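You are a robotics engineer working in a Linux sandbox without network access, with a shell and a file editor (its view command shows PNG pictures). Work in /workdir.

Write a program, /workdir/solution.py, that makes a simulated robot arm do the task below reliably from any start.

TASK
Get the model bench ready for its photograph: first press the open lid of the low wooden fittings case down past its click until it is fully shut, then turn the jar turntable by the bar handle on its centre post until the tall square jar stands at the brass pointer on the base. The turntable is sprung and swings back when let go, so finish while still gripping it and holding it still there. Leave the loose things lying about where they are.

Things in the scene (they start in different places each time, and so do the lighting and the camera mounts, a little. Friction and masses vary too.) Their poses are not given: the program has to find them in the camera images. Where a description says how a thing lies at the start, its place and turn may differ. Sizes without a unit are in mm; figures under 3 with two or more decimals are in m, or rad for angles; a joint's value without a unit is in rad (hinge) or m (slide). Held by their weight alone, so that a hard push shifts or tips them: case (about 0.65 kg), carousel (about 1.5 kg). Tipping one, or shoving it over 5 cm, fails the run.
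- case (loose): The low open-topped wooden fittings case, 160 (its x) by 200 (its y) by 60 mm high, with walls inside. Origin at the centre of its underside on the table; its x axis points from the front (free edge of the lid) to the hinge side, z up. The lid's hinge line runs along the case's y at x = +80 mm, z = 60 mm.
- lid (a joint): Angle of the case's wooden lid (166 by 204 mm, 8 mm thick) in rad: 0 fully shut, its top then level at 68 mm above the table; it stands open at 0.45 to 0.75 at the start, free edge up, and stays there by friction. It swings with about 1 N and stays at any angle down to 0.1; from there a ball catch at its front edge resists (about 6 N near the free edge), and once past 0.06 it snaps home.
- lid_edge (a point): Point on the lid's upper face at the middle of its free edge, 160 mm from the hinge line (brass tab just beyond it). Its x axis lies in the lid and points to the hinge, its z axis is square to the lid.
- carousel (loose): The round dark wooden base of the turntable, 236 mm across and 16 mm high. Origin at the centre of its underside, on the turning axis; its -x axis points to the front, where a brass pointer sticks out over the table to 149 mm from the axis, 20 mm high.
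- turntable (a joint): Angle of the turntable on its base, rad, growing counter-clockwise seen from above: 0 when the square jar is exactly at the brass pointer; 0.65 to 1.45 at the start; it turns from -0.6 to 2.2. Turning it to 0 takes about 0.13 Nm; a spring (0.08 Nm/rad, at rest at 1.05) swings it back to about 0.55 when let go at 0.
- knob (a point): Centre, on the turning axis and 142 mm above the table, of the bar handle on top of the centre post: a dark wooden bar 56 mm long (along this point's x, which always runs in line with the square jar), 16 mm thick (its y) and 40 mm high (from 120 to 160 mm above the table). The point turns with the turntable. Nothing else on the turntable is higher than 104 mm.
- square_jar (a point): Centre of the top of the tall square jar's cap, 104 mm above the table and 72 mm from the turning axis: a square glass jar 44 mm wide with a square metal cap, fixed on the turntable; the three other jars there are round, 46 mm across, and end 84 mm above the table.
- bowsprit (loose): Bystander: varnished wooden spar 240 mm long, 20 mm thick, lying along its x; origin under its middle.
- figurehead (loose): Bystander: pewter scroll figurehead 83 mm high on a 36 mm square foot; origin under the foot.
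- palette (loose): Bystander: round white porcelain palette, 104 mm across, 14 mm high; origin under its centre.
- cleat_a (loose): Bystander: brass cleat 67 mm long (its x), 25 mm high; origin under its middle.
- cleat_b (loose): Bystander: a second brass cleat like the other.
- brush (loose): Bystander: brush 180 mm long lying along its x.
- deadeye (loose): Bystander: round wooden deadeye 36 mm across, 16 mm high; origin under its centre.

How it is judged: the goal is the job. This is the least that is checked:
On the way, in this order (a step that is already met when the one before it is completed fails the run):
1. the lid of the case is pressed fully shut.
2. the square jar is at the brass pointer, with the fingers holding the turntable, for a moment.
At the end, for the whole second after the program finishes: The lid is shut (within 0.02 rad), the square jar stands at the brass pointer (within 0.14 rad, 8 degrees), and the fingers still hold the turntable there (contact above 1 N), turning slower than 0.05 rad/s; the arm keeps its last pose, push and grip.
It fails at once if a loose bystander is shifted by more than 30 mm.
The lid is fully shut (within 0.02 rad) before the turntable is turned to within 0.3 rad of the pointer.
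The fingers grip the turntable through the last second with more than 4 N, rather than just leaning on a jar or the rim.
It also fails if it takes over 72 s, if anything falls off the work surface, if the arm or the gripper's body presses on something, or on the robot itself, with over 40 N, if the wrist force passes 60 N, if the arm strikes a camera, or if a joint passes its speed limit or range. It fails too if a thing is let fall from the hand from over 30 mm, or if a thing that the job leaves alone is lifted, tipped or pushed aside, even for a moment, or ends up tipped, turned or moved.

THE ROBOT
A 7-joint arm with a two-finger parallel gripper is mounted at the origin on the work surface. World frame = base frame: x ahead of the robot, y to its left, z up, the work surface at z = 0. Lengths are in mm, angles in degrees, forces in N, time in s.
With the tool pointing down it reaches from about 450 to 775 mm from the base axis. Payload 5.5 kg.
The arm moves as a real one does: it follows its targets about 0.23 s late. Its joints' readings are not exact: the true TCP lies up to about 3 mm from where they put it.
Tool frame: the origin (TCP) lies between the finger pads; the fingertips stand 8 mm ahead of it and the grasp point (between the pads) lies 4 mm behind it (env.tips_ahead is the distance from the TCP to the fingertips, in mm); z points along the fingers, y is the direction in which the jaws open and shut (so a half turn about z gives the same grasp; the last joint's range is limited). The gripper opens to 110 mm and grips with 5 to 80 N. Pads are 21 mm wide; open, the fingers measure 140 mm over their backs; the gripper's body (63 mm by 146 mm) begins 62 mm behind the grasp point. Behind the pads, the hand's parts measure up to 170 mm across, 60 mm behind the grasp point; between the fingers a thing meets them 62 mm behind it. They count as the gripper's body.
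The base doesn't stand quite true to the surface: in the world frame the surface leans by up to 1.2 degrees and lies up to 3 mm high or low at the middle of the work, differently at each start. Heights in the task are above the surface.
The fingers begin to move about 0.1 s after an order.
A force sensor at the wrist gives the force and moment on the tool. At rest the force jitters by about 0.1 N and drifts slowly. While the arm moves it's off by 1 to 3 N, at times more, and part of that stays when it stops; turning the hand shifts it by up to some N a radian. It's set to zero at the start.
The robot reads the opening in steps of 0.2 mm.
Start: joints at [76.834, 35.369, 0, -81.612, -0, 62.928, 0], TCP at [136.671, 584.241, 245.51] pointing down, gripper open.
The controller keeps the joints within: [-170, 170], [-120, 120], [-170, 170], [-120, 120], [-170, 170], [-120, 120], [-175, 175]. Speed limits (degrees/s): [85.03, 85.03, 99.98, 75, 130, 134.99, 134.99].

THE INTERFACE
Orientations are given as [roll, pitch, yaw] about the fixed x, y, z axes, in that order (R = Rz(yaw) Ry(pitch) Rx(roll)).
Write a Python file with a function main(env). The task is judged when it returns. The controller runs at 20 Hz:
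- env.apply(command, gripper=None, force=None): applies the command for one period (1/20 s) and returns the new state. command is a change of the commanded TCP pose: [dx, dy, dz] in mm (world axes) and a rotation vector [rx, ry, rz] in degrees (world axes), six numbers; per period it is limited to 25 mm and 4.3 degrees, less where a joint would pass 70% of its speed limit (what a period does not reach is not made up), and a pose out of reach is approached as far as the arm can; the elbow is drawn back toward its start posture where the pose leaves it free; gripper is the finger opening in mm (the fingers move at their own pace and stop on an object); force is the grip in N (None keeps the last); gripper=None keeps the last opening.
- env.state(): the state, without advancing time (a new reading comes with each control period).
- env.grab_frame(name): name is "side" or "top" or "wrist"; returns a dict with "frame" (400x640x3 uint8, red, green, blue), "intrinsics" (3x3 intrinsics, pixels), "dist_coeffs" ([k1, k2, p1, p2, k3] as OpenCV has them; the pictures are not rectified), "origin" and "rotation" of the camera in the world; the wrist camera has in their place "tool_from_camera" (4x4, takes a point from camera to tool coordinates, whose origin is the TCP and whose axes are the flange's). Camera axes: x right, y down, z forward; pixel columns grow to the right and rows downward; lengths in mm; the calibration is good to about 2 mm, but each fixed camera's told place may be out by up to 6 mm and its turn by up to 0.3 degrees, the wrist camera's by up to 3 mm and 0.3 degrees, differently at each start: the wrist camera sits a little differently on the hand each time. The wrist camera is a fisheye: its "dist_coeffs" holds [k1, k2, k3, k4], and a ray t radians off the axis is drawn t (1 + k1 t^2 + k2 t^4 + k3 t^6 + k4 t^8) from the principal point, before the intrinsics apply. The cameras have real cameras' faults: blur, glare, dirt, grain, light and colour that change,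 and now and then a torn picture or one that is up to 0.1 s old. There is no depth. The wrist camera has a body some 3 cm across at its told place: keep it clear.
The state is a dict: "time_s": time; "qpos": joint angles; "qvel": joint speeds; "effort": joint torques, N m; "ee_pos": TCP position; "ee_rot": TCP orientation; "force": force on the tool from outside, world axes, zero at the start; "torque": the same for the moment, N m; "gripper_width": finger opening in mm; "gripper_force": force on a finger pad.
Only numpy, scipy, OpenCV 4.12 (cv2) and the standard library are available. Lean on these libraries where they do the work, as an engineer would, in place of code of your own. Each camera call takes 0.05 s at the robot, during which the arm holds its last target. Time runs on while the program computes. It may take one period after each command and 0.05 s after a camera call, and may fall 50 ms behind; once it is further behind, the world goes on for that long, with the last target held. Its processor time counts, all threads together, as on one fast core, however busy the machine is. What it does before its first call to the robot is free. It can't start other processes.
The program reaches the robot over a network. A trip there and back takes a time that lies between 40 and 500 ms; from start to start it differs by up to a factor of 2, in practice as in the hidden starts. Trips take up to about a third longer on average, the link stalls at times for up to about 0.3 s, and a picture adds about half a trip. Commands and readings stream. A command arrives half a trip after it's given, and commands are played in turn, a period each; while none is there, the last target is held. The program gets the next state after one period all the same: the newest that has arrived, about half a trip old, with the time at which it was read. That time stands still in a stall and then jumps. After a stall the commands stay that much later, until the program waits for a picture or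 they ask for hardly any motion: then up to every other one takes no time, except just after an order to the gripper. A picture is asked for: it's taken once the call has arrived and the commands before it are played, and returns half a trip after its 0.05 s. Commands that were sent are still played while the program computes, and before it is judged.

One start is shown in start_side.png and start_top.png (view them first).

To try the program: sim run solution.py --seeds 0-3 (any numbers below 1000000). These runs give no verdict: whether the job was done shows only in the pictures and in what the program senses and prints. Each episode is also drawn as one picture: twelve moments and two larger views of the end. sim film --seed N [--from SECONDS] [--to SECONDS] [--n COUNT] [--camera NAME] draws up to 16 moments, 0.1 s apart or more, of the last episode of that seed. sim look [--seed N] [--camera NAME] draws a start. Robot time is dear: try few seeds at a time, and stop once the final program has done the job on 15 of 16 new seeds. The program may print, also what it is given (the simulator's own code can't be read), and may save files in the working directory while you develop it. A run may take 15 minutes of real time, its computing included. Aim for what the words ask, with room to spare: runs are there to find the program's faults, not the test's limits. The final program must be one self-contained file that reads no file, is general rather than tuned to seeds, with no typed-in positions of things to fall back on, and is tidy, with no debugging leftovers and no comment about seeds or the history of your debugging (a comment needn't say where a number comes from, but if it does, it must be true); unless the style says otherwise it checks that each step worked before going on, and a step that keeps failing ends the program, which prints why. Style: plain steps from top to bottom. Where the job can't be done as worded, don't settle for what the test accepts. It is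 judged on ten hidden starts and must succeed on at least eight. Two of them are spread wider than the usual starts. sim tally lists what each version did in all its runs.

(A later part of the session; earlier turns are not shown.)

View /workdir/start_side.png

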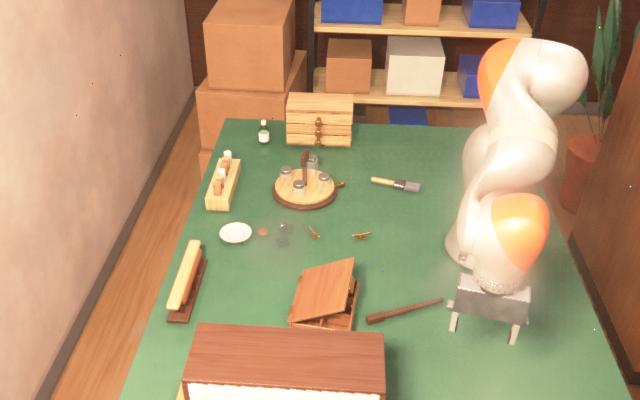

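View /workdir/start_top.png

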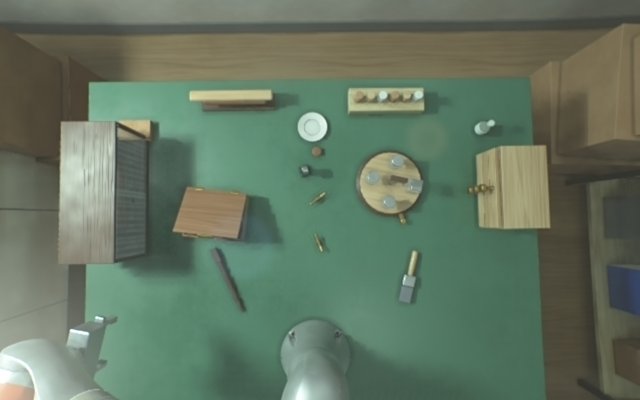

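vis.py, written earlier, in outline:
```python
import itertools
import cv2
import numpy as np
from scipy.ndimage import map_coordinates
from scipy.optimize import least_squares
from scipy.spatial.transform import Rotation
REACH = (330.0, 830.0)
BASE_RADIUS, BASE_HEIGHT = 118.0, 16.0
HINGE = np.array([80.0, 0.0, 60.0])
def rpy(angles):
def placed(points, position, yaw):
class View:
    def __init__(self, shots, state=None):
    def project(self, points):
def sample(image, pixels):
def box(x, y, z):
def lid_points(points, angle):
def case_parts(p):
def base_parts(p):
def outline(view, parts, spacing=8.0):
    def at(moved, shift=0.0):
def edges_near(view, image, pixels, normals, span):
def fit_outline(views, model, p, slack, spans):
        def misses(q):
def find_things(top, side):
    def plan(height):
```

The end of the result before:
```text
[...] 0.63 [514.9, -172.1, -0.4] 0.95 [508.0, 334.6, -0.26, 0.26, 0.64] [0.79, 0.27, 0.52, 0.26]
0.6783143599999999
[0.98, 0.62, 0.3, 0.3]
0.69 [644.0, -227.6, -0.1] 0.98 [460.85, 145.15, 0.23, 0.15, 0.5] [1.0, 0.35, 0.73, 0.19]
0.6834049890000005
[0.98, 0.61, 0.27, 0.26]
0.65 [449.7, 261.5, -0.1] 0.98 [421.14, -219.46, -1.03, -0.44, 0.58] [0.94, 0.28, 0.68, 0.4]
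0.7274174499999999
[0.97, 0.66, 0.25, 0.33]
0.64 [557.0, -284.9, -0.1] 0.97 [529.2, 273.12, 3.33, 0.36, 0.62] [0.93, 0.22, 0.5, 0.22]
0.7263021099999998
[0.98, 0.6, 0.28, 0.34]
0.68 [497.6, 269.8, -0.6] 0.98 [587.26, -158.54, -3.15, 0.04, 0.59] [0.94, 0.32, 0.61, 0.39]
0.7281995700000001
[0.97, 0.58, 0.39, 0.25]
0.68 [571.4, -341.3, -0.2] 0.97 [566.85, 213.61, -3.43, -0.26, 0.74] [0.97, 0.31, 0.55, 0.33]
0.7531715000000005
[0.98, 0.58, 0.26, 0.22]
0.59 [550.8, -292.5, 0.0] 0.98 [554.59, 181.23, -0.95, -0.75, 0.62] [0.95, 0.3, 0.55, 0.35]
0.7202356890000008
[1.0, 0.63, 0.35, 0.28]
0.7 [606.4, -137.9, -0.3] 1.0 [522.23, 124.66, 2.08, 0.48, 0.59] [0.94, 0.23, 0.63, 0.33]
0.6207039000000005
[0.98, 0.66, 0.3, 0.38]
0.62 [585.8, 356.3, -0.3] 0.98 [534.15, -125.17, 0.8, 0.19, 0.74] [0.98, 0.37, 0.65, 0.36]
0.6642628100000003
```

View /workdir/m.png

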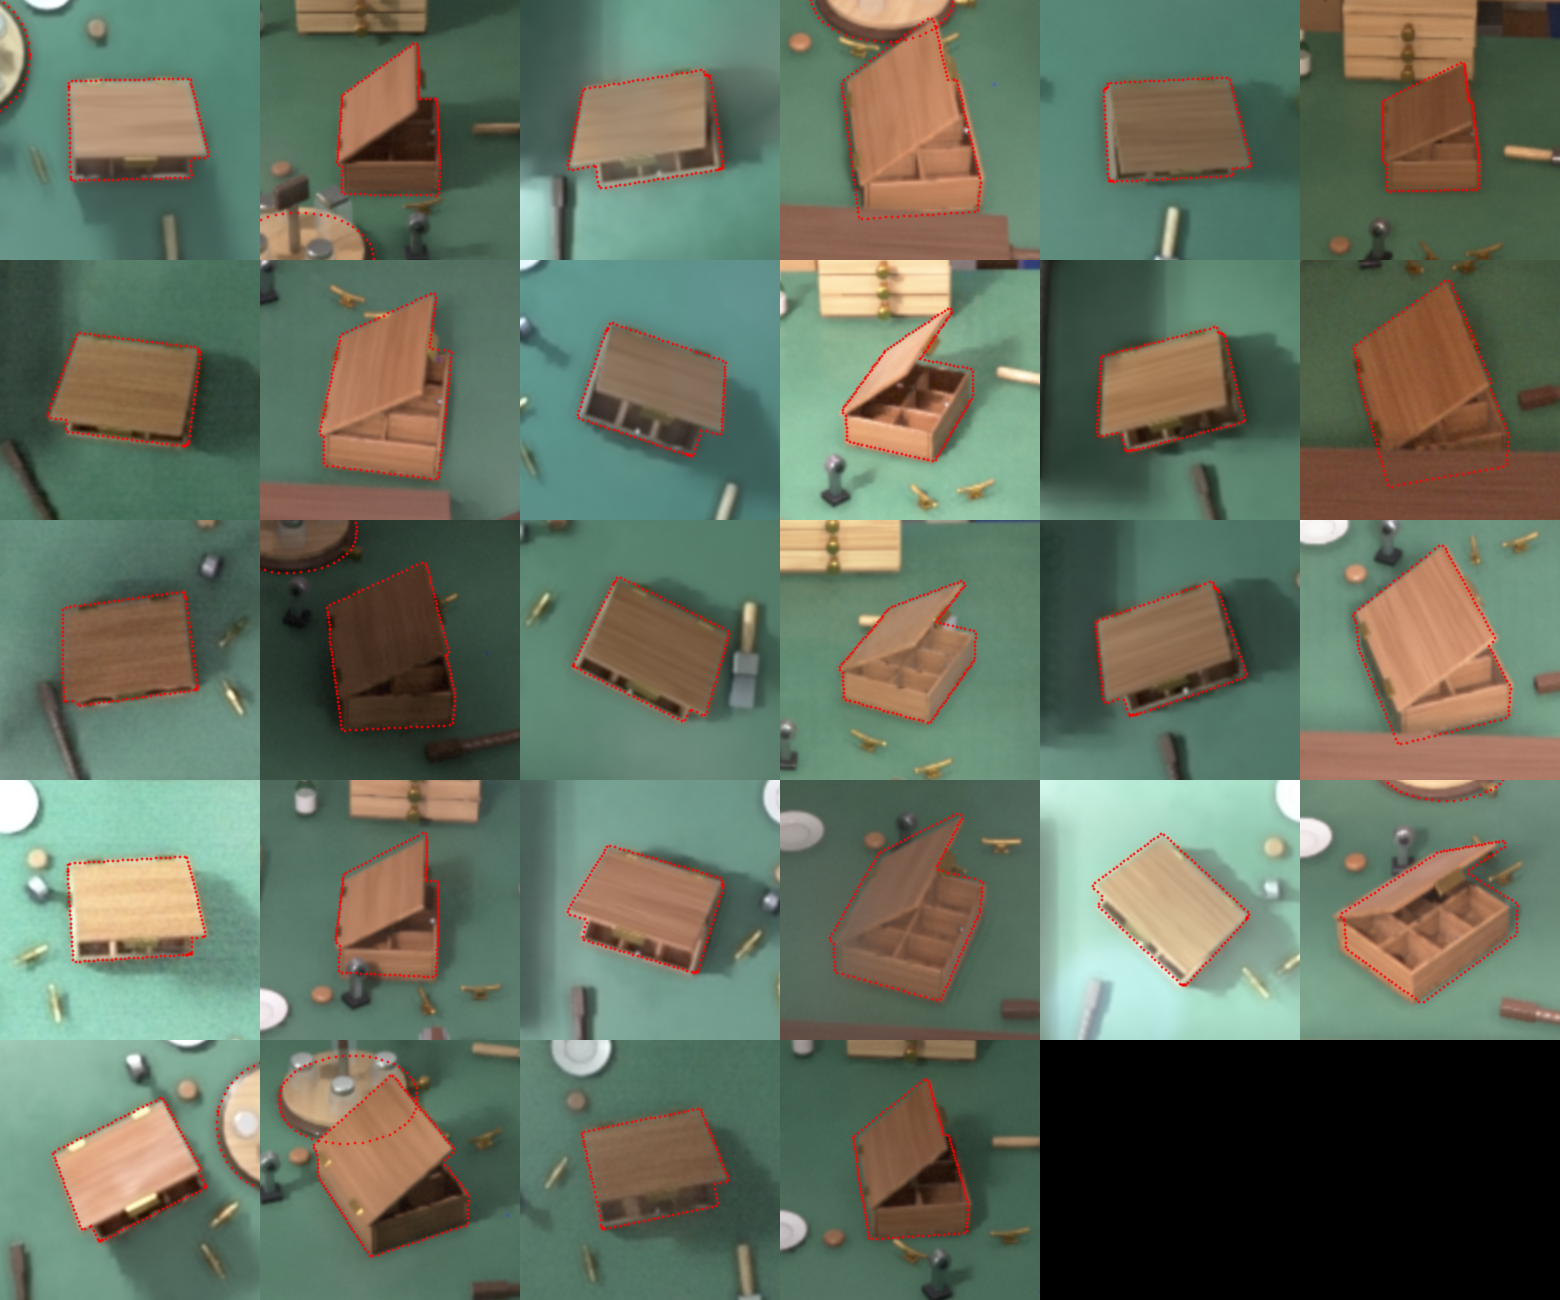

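```bash
cd /workdir; cat > arm.py <<'E'

PERIOD = 0.05


class Failure(Exception):
    """A step that could not be done."""


def hand_down(yaw):
    return rpy([180, 0, np.degrees(yaw)])


class Arm:
    """Keeps count of the commanded TCP pose, which the robot takes only as changes."""

    def __init__(self, env):
        self.env = env
        self.state = env.state()
        self.position, self.rotation = np.array(self.state["ee_pos"]), rpy(self.state["ee_rot"])

    def step(self, position, rotation, **grip):
        turn = (rotation * self.rotation.inv()).as_rotvec(degrees=True)
        self.state = self.env.apply(np.r_[position - self.position, turn], **grip)
        self.position, self.rotation = np.array(position), rotation
        LOG.append((self.position,self.state))

    def wait(self, seconds, **grip):
        states = []
        for _ in range(round(seconds / PERIOD)):
            self.step(self.position, self.rotation, **grip)
            states.append(self.state)
            grip = {}
        return states

    def settle(self):
        for _ in range(50):
            self.wait(PERIOD)
            if (np.linalg.norm(self.state["ee_pos"] - self.position) < 0.5
                    and (rpy(self.state["ee_rot"]) * self.rotation.inv()).magnitude() < 0.003):
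                return True
        return False

    def glide(self, position, rotation, speed=180.0, turn_speed=45.0):
        start, start_rotation = self.position, self.rotation
        turn = (rotation * start_rotation.inv()).as_rotvec()
        seconds = max(np.linalg.norm(position - start) / speed, np.degrees(np.linalg.norm(turn)) / turn_speed, 0.4)
        for t in np.linspace(0, 1, int(seconds / PERIOD) + 1)[1:]:
            s = t * t * (3 - 2 * t)
            self.step(start + s * (position - start), Rotation.from_rotvec(s * turn) * start_rotation)

    def move(self, position, rotation, **speeds):
        for _ in range(3):
            self.glide(position, rotation, **speeds)
            if self.settle():
                return
            print('resync',self.state['ee_pos']-position)
            self.position, self.rotation = np.array(self.state["ee_pos"]), rpy(self.state["ee_rot"])
        raise Failure(f"the arm does not get to {np.round(position)}")

    def look(self, camera, count=3):
        shots = [self.env.grab_frame(camera) for _ in range(count)]
        self.wait(PERIOD)
        SHOTS.append((camera,shots,self.state))
        return View(shots, self.state)
E
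cat > exp1.py <<'E'
import pickle,time
LOG=[];SHOTS=[]
def main(env):
    try: run(env)
    finally: pickle.dump((LOG,SHOTS),open('/workdir/data/e1_%d.pkl'%time.time_ns(),'wb'))
def run(env):
    arm=Arm(env)
    top,side=arm.look('top'),arm.look('side')
    case,base=find_things(top,side)
    arm.glide(arm.position+[0,0,80],arm.rotation)
    R=hand_down(case[3]+np.pi)
    arm.move(placed([-70,0,280],case[:3],case[3]),R)
    arm.look('wrist'); print('t',arm.state['time_s'])
    arm.wait(.05,gripper=0,force=30)
    def tip(a): 
        p=lid_points([-135,0,8],a)+[10.5,0,8]
        return placed(p,case[:3],case[3])
    arm.move(tip(case[4]+0.2),R)
    arm.wait(.5)
    f0=arm.state['force']; print('arc',len(LOG),arm.state['time_s'])
    for a in np.arange(case[4]+.2,0.17,-0.0125): arm.step(tip(a),R)
    for i in range(200):
        arm.step(arm.position-[0,0,.25],R)
        if (arm.state['force']-f0)[2]>13: break
    arm.wait(1.0)
    print('end',len(LOG),arm.state['time_s'],arm.state['ee_pos'],arm.state['force']-f0)
    arm.glide(arm.position+[0,0,190],R)
    arm.wait(.05,gripper=110)
    arm.move(arm.position,R)
    arm.look('wrist')
    az=np.arctan2(base[1],base[0])
    arm.move(placed([-60,0,250],base,az),hand_down(az+np.pi))
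    arm.look('wrist')
    arm.move(placed([0,0,215],base,az),hand_down(np.pi+1.05))
    arm.look('wrist')
    print('t',arm.state['time_s'])
E
cat vis.py arm.py exp1.py > run1.py; sim run run1.py --seeds 0-2
```

```text
seed 0: stopped at 16.12 s: the force at the wrist passed 60 N (16.12 s, 0.6 s of it while the program computed)
  peaks (forces smoothed over 0.04 s; joint_speed as a share of its limit): {'wrist_N': 60.16, 'joint_speed': 0.37}
  printed:
    [0.93, 0.47, 0.34, 0.31]
    0.54 [506.2, -95.8, -0.5] 0.93 [453.04, 285.53, 2.36, 0.15, 0.74] [0.84, 0.29, 0.6, 0.28]
    t 6.0083
    arc 106 7.9583
seed 1: stopped at 21.83 s: the force at the wrist passed 60 N (21.83 s, 0.61 s of it while the program computed)
  peaks (forces smoothed over 0.04 s; joint_speed as a share of its limit): {'wrist_N': 60.48, 'joint_speed': 0.38}
  printed:
    [0.97, 0.61, 0.29, 0.28]
    0.74 [636.2, 122.7, -0.9] 0.97 [495.14, -162.98, 2.47, 0.0, 0.71] [0.97, 0.42, 0.67, 0.45]
    resync [7.00679241 3.83175683 5.07591229]
    t 11.0167
    arc 206 12.9667
seed 2: stopped at 15.04 s: the force at the wrist passed 60 N (15.04 s, 0.53 s of it while the program computed)
  peaks (forces smoothed over 0.04 s; joint_speed as a share of its limit): {'wrist_N': 60.6, 'joint_speed': 0.35}
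  printed:
    [0.98, 0.55, 0.44, 0.38]
    0.62 [559.9, -267.9, -0.2] 0.98 [420.38, 255.49, -0.86, -0.11, 0.65] [0.91, 0.34, 0.69, 0.28]
    t 5.3833
    arc 103 7.2833
seed 0 drawn, picture: /workdir/pics/film_17_0.png
seed 1 drawn, picture: /workdir/pics/film_17_1.png
seed 2 drawn, picture: /workdir/pics/film_17_2.png
3 run
```

```bash
cd /workdir; ls data | grep e1; cat > t2.py <<'E'
import pickle,glob,numpy as np
np.set_printoptions(precision=2,suppress=True,linewidth=200)
for f in sorted(glob.glob('data/e1*')):
    L,S=pickle.load(open(f,'rb'));print(f,len(L))
    for i,(c,s) in enumerate(L):
        if i>len(L)-175 and (i%4==0 or i>len(L)-14): print(i,round(s['time_s'],2),c,s['ee_pos'],s['force'])
E
python3 t2.py
```

View /workdir/pics/film_17_1.png

```text
e1_1799222711799344693.pkl
e1_1799222713382090439.pkl
e1_1799222718740783190.pkl
data/e1_1799222711799344693.pkl 257
84 6.38 [427.83 254.69 173.91] [421.2  255.75 183.53] [ 0.17 -0.14 -1.8 ]
88 6.58 [427.83 254.69 173.91] [426.53 254.86 175.83] [-0.02 -0.51 -0.46]
92 6.78 [427.83 254.69 173.91] [427.63 254.72 174.28] [-0.25 -0.32 -0.13]
96 6.98 [427.83 254.69 173.91] [427.81 254.74 174.  ] [-0.32 -0.23  0.12]
100 7.18 [427.83 254.69 173.91] [427.87 254.66 173.92] [-0.46 -0.23  0.17]
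104 7.38 [426.51 254.83 172.86] [427.86 254.65 173.9 ] [-0.33 -0.24  0.06]
108 7.58 [421.36 255.39 168.51] [427.47 254.75 173.59] [ 0.02 -0.32  0.57]
112 7.78 [416.44 255.92 163.91] [424.06 255.11 170.74] [-0.85 -0.19 -0.15]
116 7.98 [411.74 256.43 159.07] [419.4  255.6  166.59] [-0.52 -0.14  0.42]
120 8.18 [407.3  256.91 154.  ] [414.65 256.1  161.95] [-0.32 -0.63  0.42]
124 8.38 [403.11 257.36 148.71] [410.07 256.62 157.03] [-0.25 -0.25  0.16]
128 8.58 [399.19 257.78 143.22] [405.74 257.12 151.89] [ 0.02 -0.52 -0.07]
132 8.78 [395.55 258.17 137.53] [401.66 257.54 146.53] [-0.41 -0.34  0.42]
136 8.98 [392.2  258.54 131.68] [397.84 257.98 140.97] [-0.53 -0.19  0.6 ]
140 9.18 [389.14 258.87 125.65] [394.33 258.35 135.21] [-0.02 -0.04 -0.02]
144 9.38 [386.38 259.16 119.49] [391.11 258.69 129.31] [-0.55 -0.08  0.73]
148 9.58 [383.94 259.43 113.19] [388.15 259.04 123.24] [-0.19 -0.4   0.12]
152 9.78 [381.8  259.66 106.78] [385.55 259.28 117.12] [-0.73 -0.34 -0.09]
156 9.98 [380.   259.85 100.27] [383.91 259.46 112.85] [-0.52 -0.17  0.52]
160 10.18 [379.59 259.9   97.87] [382.18 259.65 107.51] [-0.32 -0.09  0.27]
164 10.38 [379.59 259.9   96.87] [380.47 259.8  101.56] [-0.64 -0.32 -0.02]
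168 10.58 [379.59 259.9   95.87] [379.79 259.88  98.49] [-0.29 -0.4   0.  ]
172 10.78 [379.59 259.9   94.87] [379.67 259.9   97.1 ] [-0.35 -0.24  0.17]
176 10.98 [379.59 259.9   93.87] [379.63 259.9   96.01] [-0.26 -0.22  0.07]
180 11.18 [379.59 259.9   92.87] [379.64 259.92  95.  ] [-0.27 -0.34  0.2 ]
184 11.38 [379.59 259.9   91.87] [379.64 259.9   94.04] [-0.42 -0.53  0.08]
188 11.58 [379.59 259.9   90.87] [379.6  259.89  92.97] [-0.25 -0.4  -0.11]
192 11.78 [379.59 259.9   89.87] [379.65 259.89  92.  ] [-0.31 -0.35  0.41]
196 11.98 [379.59 259.9   88.87] [379.59 259.92  90.97] [-0.37 -0.2   0.36]
200 12.18 [379.59 259.9   87.87] [379.57 259.96  90.04] [-2.1  -0.1   5.87]
204 12.38 [379.59 259.9   86.87] [379.49 259.97  89.12] [-4.39 -0.36 11.38]
208 12.58 [379.59 259.9   85.87] [379.41 260.02  88.13] [-5.69 -0.06 11.47]
212 12.78 [379.59 259.9   84.87] [379.45 260.02  87.12] [-4.61  0.36 10.05]
216 12.98 [379.59 259.9   83.87] [379.42 259.97  86.05] [-4.01  0.22  7.35]
220 13.18 [379.59 259.9   82.87] [379.45 259.97  85.03] [-3.15  0.42  4.28]
224 13.38 [379.59 259.9   81.87] [379.52 259.9   84.  ] [-1.32 -0.1   1.2 ]
228 13.58 [379.59 259.9   80.87] [379.63 259.89  82.98] [-0.56 -0.46 -0.05]
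232 13.78 [379.59 259.9   79.87] [379.63 259.92  82.  ] [-0.27 -0.31 -0.01]
236 13.98 [379.59 259.9   78.87] [379.65 259.9   80.99] [-0.24 -0.21  0.01]
240 14.18 [379.59 259.9   77.87] [379.62 259.89  79.97] [-0.26 -0.21  0.06]
244 14.38 [379.59 259.9   76.87] [379.64 259.86  78.98] [-0.2  -0.26 -0.05]
245 14.43 [379.59 259.9   76.62] [379.62 259.91  78.74] [-0.29 -0.31 -0.08]
246 14.48 [379.59 259.9   76.37] [379.63 259.87  78.49] [-0.44 -0.26  0.22]
247 14.53 [379.59 259.9   76.12] [379.6  259.91  78.24] [-0.43 -0.23 -0.18]
248 14.58 [379.59 259.9   75.87] [379.65 259.89  78.01] [-0.44  0.03 -0.02]
249 14.63 [379.59 259.9   75.62] [379.63 259.9   77.75] [-1.24 -0.55  5.75]
250 14.68 [379.59 259.9   75.37] [379.64 259.92  77.58] [-2.74 -1.57 13.31]
251 14.72 [379.59 259.9   75.37] [379.66 259.95  77.47] [-4.07 -2.37 19.4 ]
252 14.78 [379.59 259.9   75.37] [379.65 259.94  77.29] [-5.98 -3.39 27.87]
253 14.83 [379.59 259.9   75.37] [379.67 259.94  77.16] [-7.57 -4.36 35.26]
254 14.88 [379.59 259.9   75.37] [379.68 259.98  77.  ] [-9.14 -5.28 42.46]
255 14.93 [379.59 259.9   75.37] [379.68 260.03  76.86] [-10.69  -6.16  49.87]
256 14.98 [379.59 259.9   75.37] [379.7  260.01  76.73] [-12.19  -7.1   56.76]
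data/e1_1799222713382090439.pkl 267
96 7.51 [470.19 288.15 184.1 ] [469.99 288.12 184.26] [ 1.01 -0.93 -0.13]
100 7.71 [470.19 288.15 184.1 ] [470.12 288.14 184.1 ] [ 1.06 -0.95 -0.08]
104 7.91 [470.19 288.15 184.1 ] [470.18 288.12 184.08] [ 1.1  -0.97 -0.07]
108 8.11 [467.4  287.72 182.24] [470.19 288.13 184.09] [ 1.21 -0.96 -0.09]
112 8.31 [461.97 286.89 178.3 ] [469.59 288.01 183.66] [ 1.26 -1.07  0.2 ]
116 8.5 [456.73 286.09 174.1 ] [465.98 287.46 181.16] [ 1.21 -0.83  0.14]
120 8.71 [451.71 285.33 169.63] [460.74 286.68 177.22] [ 1.05 -1.41  0.49]
124 8.91 [446.92 284.6  164.92] [455.64 285.9  173.  ] [ 0.96 -1.24  0.16]
128 9.11 [442.37 283.9  159.97] [450.69 285.13 168.49] [ 0.62 -1.16  0.07]
132 9.3 [438.07 283.25 154.79] [446.19 284.48 163.97] [ 1.29 -0.83  0.05]
136 9.45 [434.03 282.63 149.41] [442.77 284.01 160.24] [ 1.33 -0.58  0.49]
140 9.71 [430.26 282.05 143.82] [437.53 283.15 153.92] [ 1.18 -0.86 -0.04]
144 9.91 [426.77 281.52 138.06] [433.94 282.62 149.09] [ 1.09 -0.47  0.02]
148 10.1 [423.57 281.03 132.12] [430.43 282.08 143.86] [ 1.52 -0.65  0.22]
152 10.31 [420.66 280.59 126.03] [426.83 281.55 137.92] [ 1.23 -1.16  0.12]
156 10.51 [418.07 280.19 119.8 ] [423.65 281.02 131.95] [ 1.26 -1.04  0.3 ]
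160 10.71 [415.78 279.84 113.45] [420.74 280.62 125.9 ] [ 1.35 -1.15  0.59]
164 10.89 [413.81 279.54 106.99] [418.34 280.21 120.16] [ 1.4  -1.09  0.27]
168 11.1 [412.54 279.35 101.83] [415.99 279.87 113.59] [ 1.1  -1.36 -0.1 ]
172 11.3 [412.54 279.35 100.83] [413.97 279.55 107.12] [ 0.68 -1.25  0.2 ]
176 11.51 [412.54 279.35  99.83] [412.82 279.41 102.72] [ 1.01 -0.88 -0.43]
180 11.71 [412.54 279.35  98.83] [412.56 279.3  100.97] [ 0.91 -0.98  0.26]
184 11.91 [412.54 279.35  97.83] [412.53 279.32  99.83] [ 1.18 -1.01  0.27]
188 12.11 [412.54 279.35  96.83] [412.53 279.32  98.8 ] [ 1.14 -1.02  0.06]
192 12.31 [412.54 279.35  95.83] [412.52 279.31  97.79] [ 0.97 -0.9   0.1 ]
196 12.51 [412.54 279.35  94.83] [412.57 279.3   96.8 ] [ 1.   -0.62 -0.05]
200 12.7 [412.54 279.35  93.83] [412.55 279.31  95.84] [ 1.03 -1.    0.06]
204 12.9 [412.54 279.35  92.83] [412.55 279.35  94.85] [ 0.88 -0.8   0.35]
208 13.11 [412.54 279.35  91.83] [412.48 279.32  93.89] [-1.29 -1.51  7.71]
212 13.3 [412.54 279.35  90.83] [412.37 279.35  92.97] [-3.02 -2.19 10.5 ]
216 13.5 [412.54 279.35  89.83] [412.44 279.34  92.01] [-3.23 -1.68 10.59]
220 13.71 [412.54 279.35  88.83] [412.41 279.38  90.93] [-2.86 -1.5   9.03]
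224 13.91 [412.54 279.35  87.83] [412.43 279.39  89.91] [-2.32 -1.14  6.89]
228 14.1 [412.54 279.35  86.83] [412.41 279.34  88.89] [-1.79 -0.69  4.64]
232 14.3 [412.54 279.35  85.83] [412.46 279.34  87.88] [-0.26 -0.71  1.56]
236 14.51 [412.54 279.35  84.83] [412.54 279.32  86.8 ] [ 0.98 -0.86  0.32]
240 14.71 [412.54 279.35  83.83] [412.54 279.29  85.79] [ 0.98 -0.99  0.05]
244 14.91 [412.54 279.35  82.83] [412.53 279.33  84.79] [ 0.83 -1.1  -0.01]
248 15.11 [412.54 279.35  81.83] [412.55 279.32  83.81] [ 0.94 -0.81  0.15]
252 15.31 [412.54 279.35  80.83] [412.55 279.32  82.81] [ 0.78 -1.01  0.06]
254 15.41 [412.54 279.35  80.33] [412.55 279.29  82.3 ] [ 0.97 -1.2   0.34]
255 15.46 [412.54 279.35  80.08] [412.54 279.32  82.05] [ 1.06 -0.87  0.25]
256 15.51 [412.54 279.35  79.83] [412.54 279.32  81.79] [ 0.88 -1.12  0.01]
257 15.56 [412.54 279.35  79.58] [412.56 279.33  81.56] [ 0.87 -1.3   0.11]
258 15.61 [412.54 279.35  79.33] [412.52 279.31  81.3 ] [ 1.04 -1.15 -0.02]
259 15.66 [412.54 279.35  79.08] [412.55 279.32  81.07] [ 0.33 -1.62  5.05]
260 15.71 [412.54 279.35  78.83] [412.54 279.35  80.91] [-1.29 -2.42 12.18]
261 15.76 [412.54 279.35  78.58] [412.55 279.34  80.74] [-2.7  -3.4  18.65]
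262 15.8 [412.54 279.35  78.58] [412.56 279.38  80.65] [-4.21 -4.09 24.  ]
263 15.86 [412.54 279.35  78.58] [412.6  279.41  80.5 ] [-5.99 -5.26 31.66]
264 15.89 [412.54 279.35  78.58] [412.58 279.41  80.4 ] [-6.97 -5.89 36.12]
265 15.95 [412.54 279.35  78.58] [412.6  279.39  80.23] [-8.83 -6.81 43.89]
266 16.01 [412.54 279.35  78.58] [412.61 279.46  80.09] [-10.69  -7.9   51.42]
data/e1_1799222718740783190.pkl 382
208 13.11 [ 506.4  -162.96  180.06] [ 509.18 -162.97  182.02] [-1.16  0.22  0.33]
212 13.31 [ 501.02 -162.97  175.96] [ 508.67 -162.96  181.64] [-0.53  0.38  0.38]
216 13.52 [ 495.85 -162.98  171.6 ] [ 504.78 -162.96  178.81] [-0.86  0.15  0.18]
220 13.72 [ 490.91 -162.99  166.99] [ 499.84 -163.01  174.89] [-1.17  0.   -0.24]
224 13.92 [ 486.21 -163.    162.13] [ 494.8  -163.02  170.53] [-1.15  0.12  0.15]
228 14.12 [ 481.75 -163.01  157.05] [ 489.92 -162.98  165.86] [-0.73  0.   -0.04]
232 14.32 [ 477.55 -163.02  151.75] [ 485.3  -163.01  160.98] [-0.93  0.27  0.38]
236 14.52 [ 473.63 -163.02  146.24] [ 480.91 -163.01  155.85] [-1.09  0.53  0.18]
240 14.71 [ 469.98 -163.03  140.55] [ 476.95 -163.05  150.72] [-0.79  0.39  0.29]
244 14.92 [ 466.62 -163.04  134.68] [ 472.87 -163.04  144.94] [-1.01  0.4   0.37]
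248 15.12 [ 463.56 -163.04  128.65] [ 469.32 -163.04  139.23] [-1.33 -0.01  0.36]
252 15.31 [ 460.81 -163.05  122.48] [ 466.14 -163.07  133.56] [-1.29  0.38 -0.17]
256 15.52 [ 458.36 -163.05  116.17] [ 463.04 -163.04  127.25] [-1.08  0.33  0.45]
260 15.72 [ 456.24 -163.06  109.75] [ 460.32 -163.08  121.07] [-1.23  0.25 -0.18]
264 15.91 [ 454.44 -163.06  103.24] [ 458.26 -163.1   115.55] [-1.13  0.12  0.06]
268 16.12 [ 454.04 -163.06  100.84] [ 456.12 -163.05  109.03] [-1.41 -0.35  0.  ]
272 16.31 [ 454.04 -163.06   99.84] [ 454.64 -163.03  103.69] [-1.04  0.45 -0.11]
276 16.52 [ 454.04 -163.06   98.84] [ 454.11 -163.11  101.12] [-1.3   0.02 -0.01]
280 16.72 [ 454.04 -163.06   97.84] [ 454.06 -163.06   99.83] [-1.17  0.22  0.23]
284 16.91 [ 454.04 -163.06   96.84] [ 454.05 -163.05   98.82] [-1.02  0.02  0.02]
288 17.12 [ 454.04 -163.06   95.84] [ 454.08 -163.05   97.78] [-1.08  0.09  0.14]
292 17.32 [ 454.04 -163.06   94.84] [ 454.06 -163.04   96.77] [-1.02  0.05  0.04]
296 17.52 [ 454.04 -163.06   93.84] [ 454.01 -163.03   95.74] [-0.9   0.12  0.1 ]
300 17.71 [ 454.04 -163.06   92.84] [ 454.07 -162.99   94.81] [-0.95  0.35 -0.09]
304 17.91 [ 454.04 -163.06   91.84] [ 454.01 -163.06   93.81] [-0.94  0.28  0.11]
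308 18.11 [ 454.04 -163.06   90.84] [ 454.04 -163.06   92.8 ] [-0.92  0.3   0.14]
312 18.32 [ 454.04 -163.06   89.84] [ 454.03 -163.05   91.75] [-0.92  0.16  0.08]
316 18.52 [ 454.04 -163.06   88.84] [ 454.02 -163.06   90.79] [-2.15  0.13  2.53]
320 18.71 [ 454.04 -163.06   87.84] [ 453.93 -163.07   89.89] [-4.41  0.2   9.35]
324 18.91 [ 454.04 -163.06   86.84] [ 453.89 -163.06   88.94] [-4.85  0.24 10.29]
328 19.12 [ 454.04 -163.06   85.84] [ 453.88 -163.06   87.87] [-4.95  0.14  9.58]
332 19.32 [ 454.04 -163.06   84.84] [ 453.9  -163.09   86.89] [-4.26  0.06  8.14]
336 19.51 [ 454.04 -163.06   83.84] [ 453.91 -163.08   85.89] [-3.88  0.12  6.28]
340 19.72 [ 454.04 -163.06   82.84] [ 453.91 -163.05   84.8 ] [-3.68 -0.04  3.85]
344 19.92 [ 454.04 -163.06   81.84] [ 453.94 -163.08   83.78] [-2.1  -0.1   1.34]
348 20.12 [ 454.04 -163.06   80.84] [ 454.05 -163.06   82.77] [-1.23  0.13  0.07]
352 20.31 [ 454.04 -163.06   79.84] [ 454.07 -163.06   81.82] [-1.1  -0.02 -0.1 ]
356 20.51 [ 454.04 -163.06   78.84] [ 454.05 -163.01   80.81] [-0.82  0.12  0.01]
360 20.71 [ 454.04 -163.06   77.84] [ 454.06 -163.07   79.81] [-0.85 -0.07  0.16]
364 20.92 [ 454.04 -163.06   76.84] [ 454.05 -163.06   78.76] [-1.2  -0.23 -0.07]
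368 21.12 [ 454.04 -163.06   75.84] [ 454.06 -163.03   77.78] [-0.98  0.    0.05]
369 21.17 [ 454.04 -163.06   75.59] [ 454.07 -163.04   77.53] [-1.01 -0.03 -0.02]
370 21.21 [ 454.04 -163.06   75.34] [ 454.04 -163.07   77.33] [-1.01 -0.05  0.03]
371 21.27 [ 454.04 -163.06   75.09] [ 454.03 -163.06   77.  ] [-0.79  0.04 -0.12]
372 21.31 [ 454.04 -163.06   74.84] [ 454.06 -163.06   76.8 ] [-0.98 -0.01  0.05]
373 21.37 [ 454.04 -163.06   74.59] [ 454.04 -163.04   76.54] [-1.86  0.2   5.65]
374 21.41 [ 454.04 -163.06   74.34] [ 454.05 -163.07   76.41] [-3.19  0.62 11.4 ]
375 21.46 [ 454.04 -163.06   74.09] [ 454.07 -163.07   76.24] [-4.85  1.25 18.13]
376 21.51 [ 454.04 -163.06   74.09] [ 454.08 -163.07   76.11] [-6.41  1.66 24.54]
377 21.57 [ 454.04 -163.06   74.09] [ 454.06 -163.11   75.94] [-8.24  2.11 32.39]
378 21.61 [ 454.04 -163.06   74.09] [ 454.09 -163.11   75.81] [-9.63  2.52 38.2 ]
379 21.67 [ 454.04 -163.06   74.09] [ 454.07 -163.1    75.64] [-11.48   3.13  45.9 ]
380 21.72 [ 454.04 -163.06   74.09] [ 454.06 -163.11   75.47] [-13.04   3.46  52.16]
381 21.77 [ 454.04 -163.06   74.09] [ 454.06 -163.14   75.4 ] [-14.34   3.76  56.84]
```

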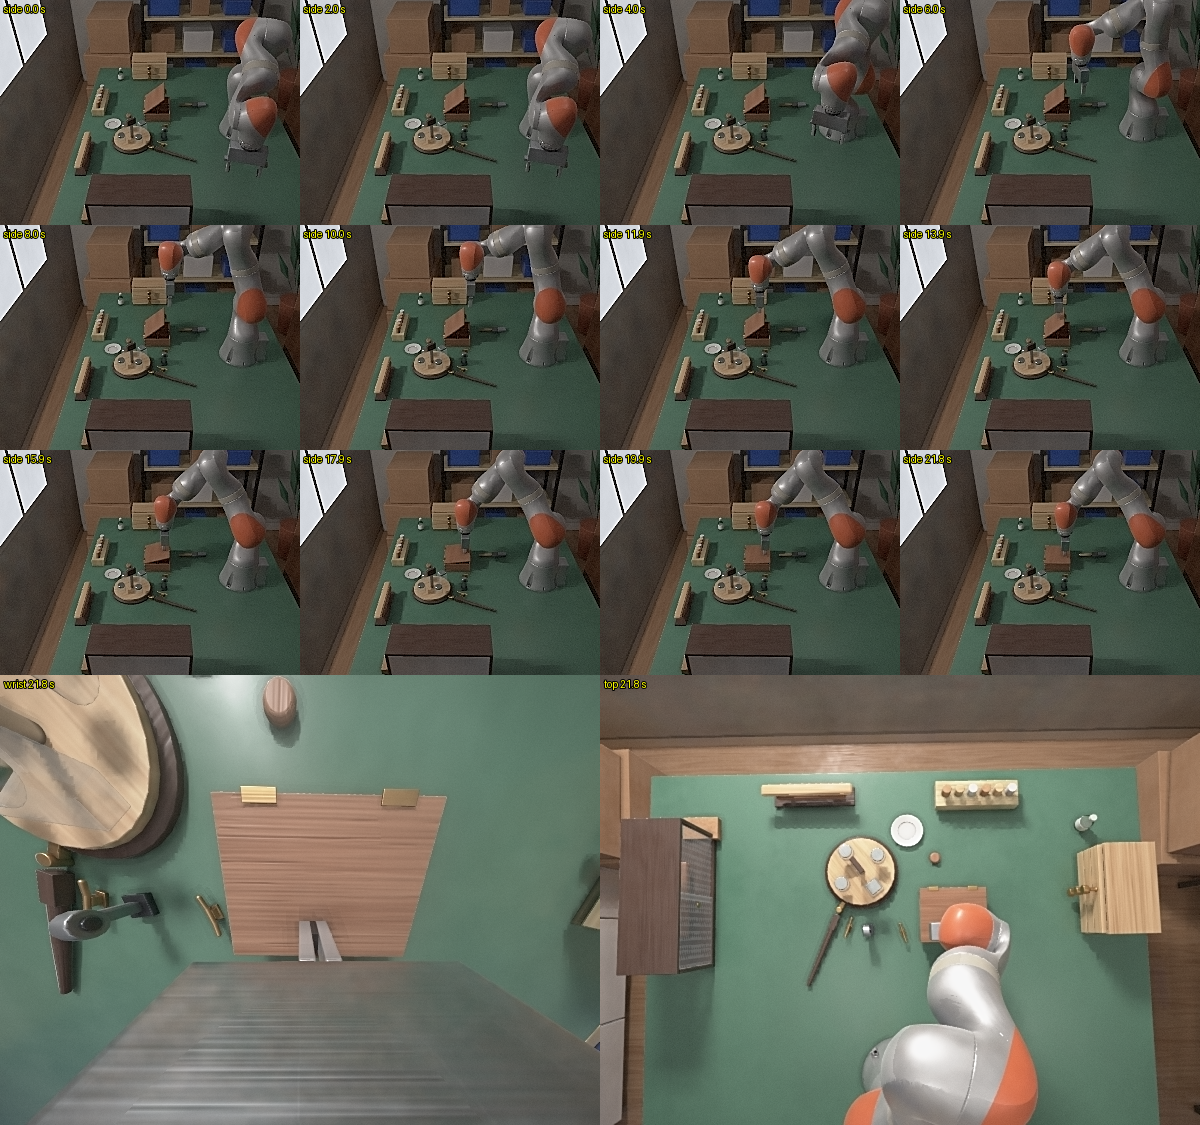

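```bash
cd /workdir; cat > t3.py <<'E'
import pickle,glob,time
from vis import *
ims=[]
for f in sorted(glob.glob('data/e1*')):
    L,S=pickle.load(open(f,'rb'))
    top,side,w=[View(s[1],s[2]) for s in S[:3]]
    case,base=find_things(top,side)
    for vs in ([w],[w,top,side]):
        c,sh=fit_outline(vs,case_parts,case,[10,10,5,.1,.1],(12,8,5,3,2))
        print(np.round(c,2).tolist(),sh)
    im=w.rgb.astype(np.uint8)[...,::-1].copy()
    at,n=outline(w,case_parts(c))
    for q in at(case_parts(c)): cv2.circle(im,tuple(int(a) for a in np.round(q)),1,(0,0,255),-1)
    ims.append(cv2.resize(im[40:340,160:480],None,fx=2,fy=2))
cv2.imwrite('m.png',np.hstack(ims))
E
python3 t3.py
```

View /workdir/m.png

```text
[0.98, 0.55, 0.44, 0.38]
0.62 [559.9, -267.9, -0.2] 0.98 [420.38, 255.49, -0.86, -0.11, 0.65] [0.91, 0.34, 0.69, 0.28]
[411.26, 252.85, 3.86, -0.11, 0.65] 0.9183673469387755
[413.39, 253.03, 1.4, -0.11, 0.65] 0.8738738738738738
[0.93, 0.47, 0.34, 0.31]
0.54 [506.2, -95.8, -0.5] 0.93 [453.04, 285.53, 2.36, 0.15, 0.74] [0.84, 0.29, 0.6, 0.28]
[452.22, 282.18, 8.37, 0.14, 0.74] 1.0
[452.15, 282.33, 8.5, 0.14, 0.74] 0.8944281524926686
[0.97, 0.61, 0.29, 0.28]
0.74 [636.2, 122.7, -0.9] 0.97 [495.14, -162.98, 2.47, 0.0, 0.71] [0.97, 0.42, 0.67, 0.45]
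[500.79, -169.62, 2.22, -0.01, 0.71] 0.9230769230769231
[500.4, -169.43, 2.94, -0.01, 0.71] 0.9473684210526315
```

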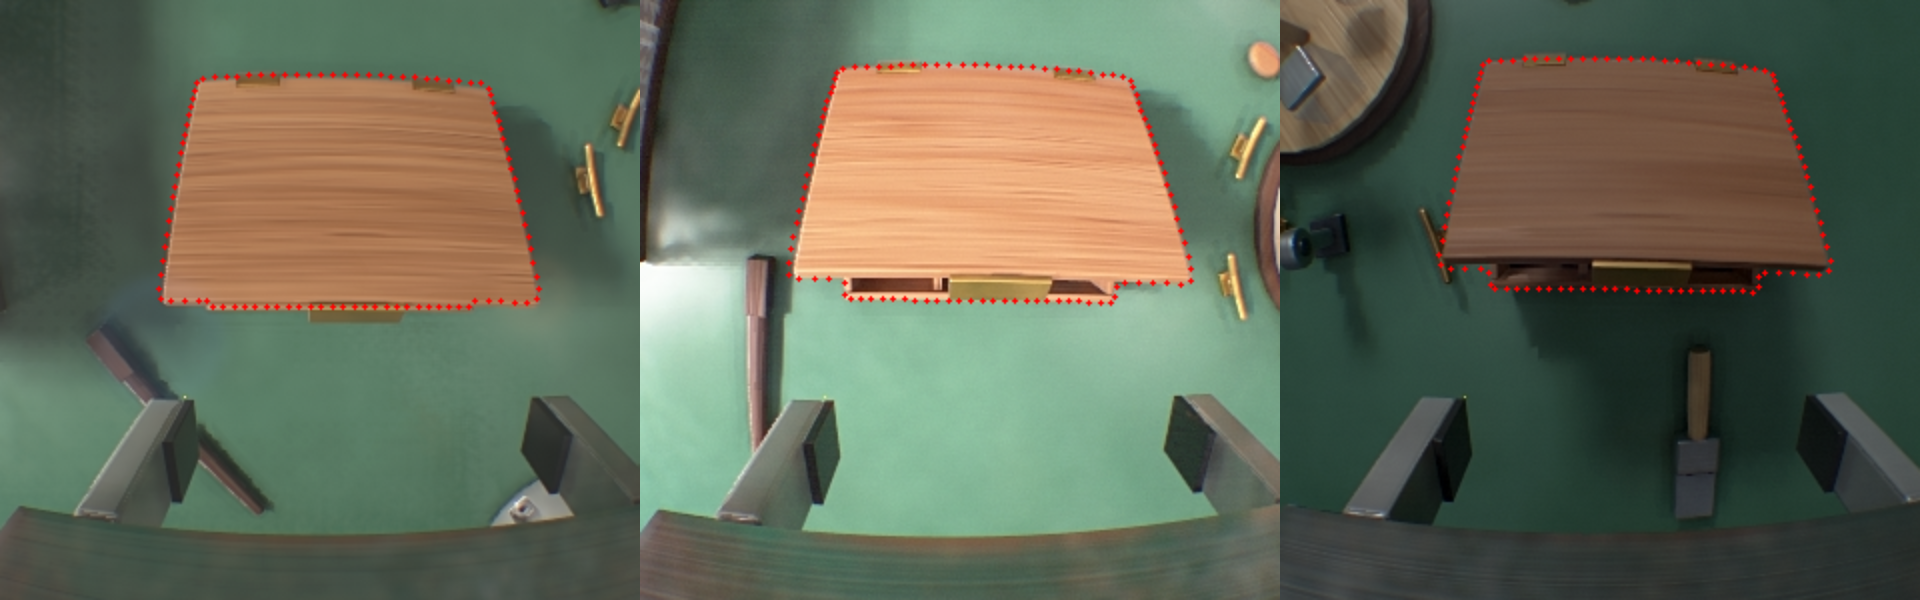

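```bash
cd /workdir; python3 - <<'E'
s=open('arm.py').read()
i=s.index('    def glide');j=s.index('    def move')
s=s[:i]+'''    def glide(self, position, rotation, speed=200.0, turn_speed=45.0):
        """A smooth move that curves round the base, so as to stay within reach."""
        start, end = [np.array([np.hypot(*p[:2]), np.arctan2(p[1], p[0]), p[2]]) for p in (self.position, position)]
        start_rotation = self.rotation
        turn = (rotation * start_rotation.inv()).as_rotvec()
        length = np.linalg.norm((end - start) * [1, max(start[0], end[0]), 1])
        seconds = max(length / speed, np.degrees(np.linalg.norm(turn)) / turn_speed, 0.5)
        for t in np.linspace(0, 1, int(seconds / PERIOD) + 1)[1:]:
            s = t * t * (3 - 2 * t)
            radius, bearing, height = start + s * (end - start)
            self.step(placed([radius, 0, height], 0, bearing), Rotation.from_rotvec(s * turn) * start_rotation)

    def force(self, seconds=0.3):
        return np.mean([state["force"] for state in self.wait(seconds)], axis=0)

'''+s[j:]
open('arm.py','w').write(s)
E
cat > exp1.py <<'E'
import pickle,time
LOG=[];SHOTS=[]
def main(env):
    try: run(env)
    finally: pickle.dump((LOG,SHOTS),open('/workdir/data/e2_%d.pkl'%time.time_ns(),'wb'))
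def run(env):
    arm=Arm(env)
    top,side=arm.look('top'),arm.look('side')
    case,base=find_things(top,side)
    arm.glide(arm.position+[0,0,70],arm.rotation)
    R=hand_down(case[3]+np.pi)
    arm.move(placed([-70,0,280],case[:3],case[3]),R)
    w=arm.look('wrist')
    case,sh=fit_outline([w],case_parts,case,[10,10,5,.1,.1],(12,8,5,3,2)); print(case,sh)
    arm.wait(.05,gripper=0,force=30)
    def tip(a): 
        p=lid_points([-135,0,8],a)+[10.5,0,8]
        return placed(p,case[:3],case[3])
    arm.move(tip(case[4]+0.2),R)
    a=case[4]+.2
    while a>0.18:
        a-=.015; arm.step(tip(a),R)
    arm.settle()
    f0=arm.force()[2]
    while arm.state['force'][2]-f0<4 and a>0.03:
        a-=.2/135; arm.step(tip(a),R)
    on=arm.state['ee_pos'][2]
    while arm.position[2]>on-11:
        a-=.2/135; arm.step(tip(a),R)
    arm.settle()
    print('after click',arm.force()[2]-f0)
    while arm.state['force'][2]-f0<3 and arm.position[2]>on-17:
        arm.step(arm.position-[0,0,.03],R)
    print('touch',arm.state['ee_pos'][2]-76,on-arm.state['ee_pos'][2],arm.state['time_s'])
    arm.step(arm.position+[0,0,2],R)
    arm.glide(arm.position+[0,0,190],R)
    arm.wait(.05,gripper=110)
    az=np.arctan2(base[1],base[0])
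    arm.move(placed([-60,0,250],base,az),hand_down(az+np.pi))
    arm.look('wrist')
    arm.move(placed([0,0,215],base,az),hand_down(np.pi+1.05))
    arm.look('wrist')
    print('t',arm.state['time_s'])
E
cat vis.py arm.py exp1.py > run1.py; sim run run1.py --seeds 0-3
cat > t3.py <<'E'
import pickle,glob,time
from vis import *
ims=[]
for f in sorted(glob.glob('data/e2*')):
    L,S=pickle.load(open(f,'rb'))
    ims.append(np.vstack([cv2.resize(View(s[1],s[2]).rgb.astype(np.uint8)[10:330,160:480,::-1],None,fx=1.5,fy=1.5) for s in S[3:5]]))
cv2.imwrite('m.png',np.hstack(ims))
E
python3 t3.py
```

View /workdir/m.png

```text
seed 0: ran (31.12 s, 0.59 s of it while the program computed)
  peaks (forces smoothed over 0.04 s; joint_speed as a share of its limit): {'wrist_N': 10.28, 'joint_speed': 0.44}
  printed:
    [0.93, 0.47, 0.34, 0.31]
    0.54 [506.2, -95.8, -0.5] 0.93 [453.04, 285.53, 2.36, 0.15, 0.74] [0.84, 0.29, 0.6, 0.28]
    [4.52194561e+02 2.82163338e+02 8.41752310e+00 1.41021474e-01
     7.37752326e-01] 1.0
    after click -0.16086970404675277
    touch 5.066155698641111 13.360727826378309 21.7417
    t 29.7083
seed 1: ran (32.19 s, 0.63 s of it while the program computed)
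  peaks (forces smoothed over 0.04 s; joint_speed as a share of its limit): {'wrist_N': 10.42, 'joint_speed': 0.45}
  printed:
    [0.97, 0.61, 0.29, 0.28]
    0.74 [636.2, 122.7, -0.9] 0.97 [495.14, -162.98, 2.47, 0.0, 0.71] [0.97, 0.42, 0.67, 0.45]
    [ 5.00834764e+02 -1.69746658e+02  2.07000973e+00 -1.16742009e-02
      7.15441726e-01] 0.9326923076923077
    after click -0.19396964973592723
    touch 0.5446791237409627 13.461846128944899 24.2
    t 30.7667
seed 2: ran (30.54 s, 0.6 s of it while the program computed)
  peaks (forces smoothed over 0.04 s; joint_speed as a share of its limit): {'wrist_N': 10.27, 'joint_speed': 0.44}
  printed:
    [0.98, 0.55, 0.44, 0.38]
    0.62 [559.9, -267.9, -0.2] 0.98 [420.38, 255.49, -0.86, -0.11, 0.65] [0.91, 0.34, 0.69, 0.28]
    [ 4.11260914e+02  2.52900338e+02  3.65122389e+00 -1.11119258e-01
      6.48945665e-01] 0.9191919191919192
    after click 0.10697878431781338
    touch 1.7263822429570013 13.439620054426967 20.7583
    t 29.15
seed 3: ran (32.23 s, 0.6 s of it while the program computed)
  peaks (forces smoothed over 0.04 s; joint_speed as a share of its limit): {'wrist_N': 10.7, 'joint_speed': 0.39}
  printed:
    [0.97, 0.53, 0.2, 0.28]
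    0.67 [457.3, 286.2, -0.5] 0.97 [503.1, -313.96, 0.94, 0.07, 0.49] [0.89, 0.44, 0.76, 0.44]
    [ 5.06994024e+02 -3.11118809e+02 -1.86129241e+00  6.51587516e-02
      4.57643188e-01] 0.967391304347826
    after click 0.0737392203794345
    touch -6.300485869360472 12.785605410010845 23.575
    t 30.8417
seed 0 drawn, picture: /workdir/pics/film_21_0.png
seed 1 drawn, picture: /workdir/pics/film_21_1.png
seed 2 drawn, picture: /workdir/pics/film_21_2.png
seed 3 drawn, picture: /workdir/pics/film_21_3.png
4 run
```

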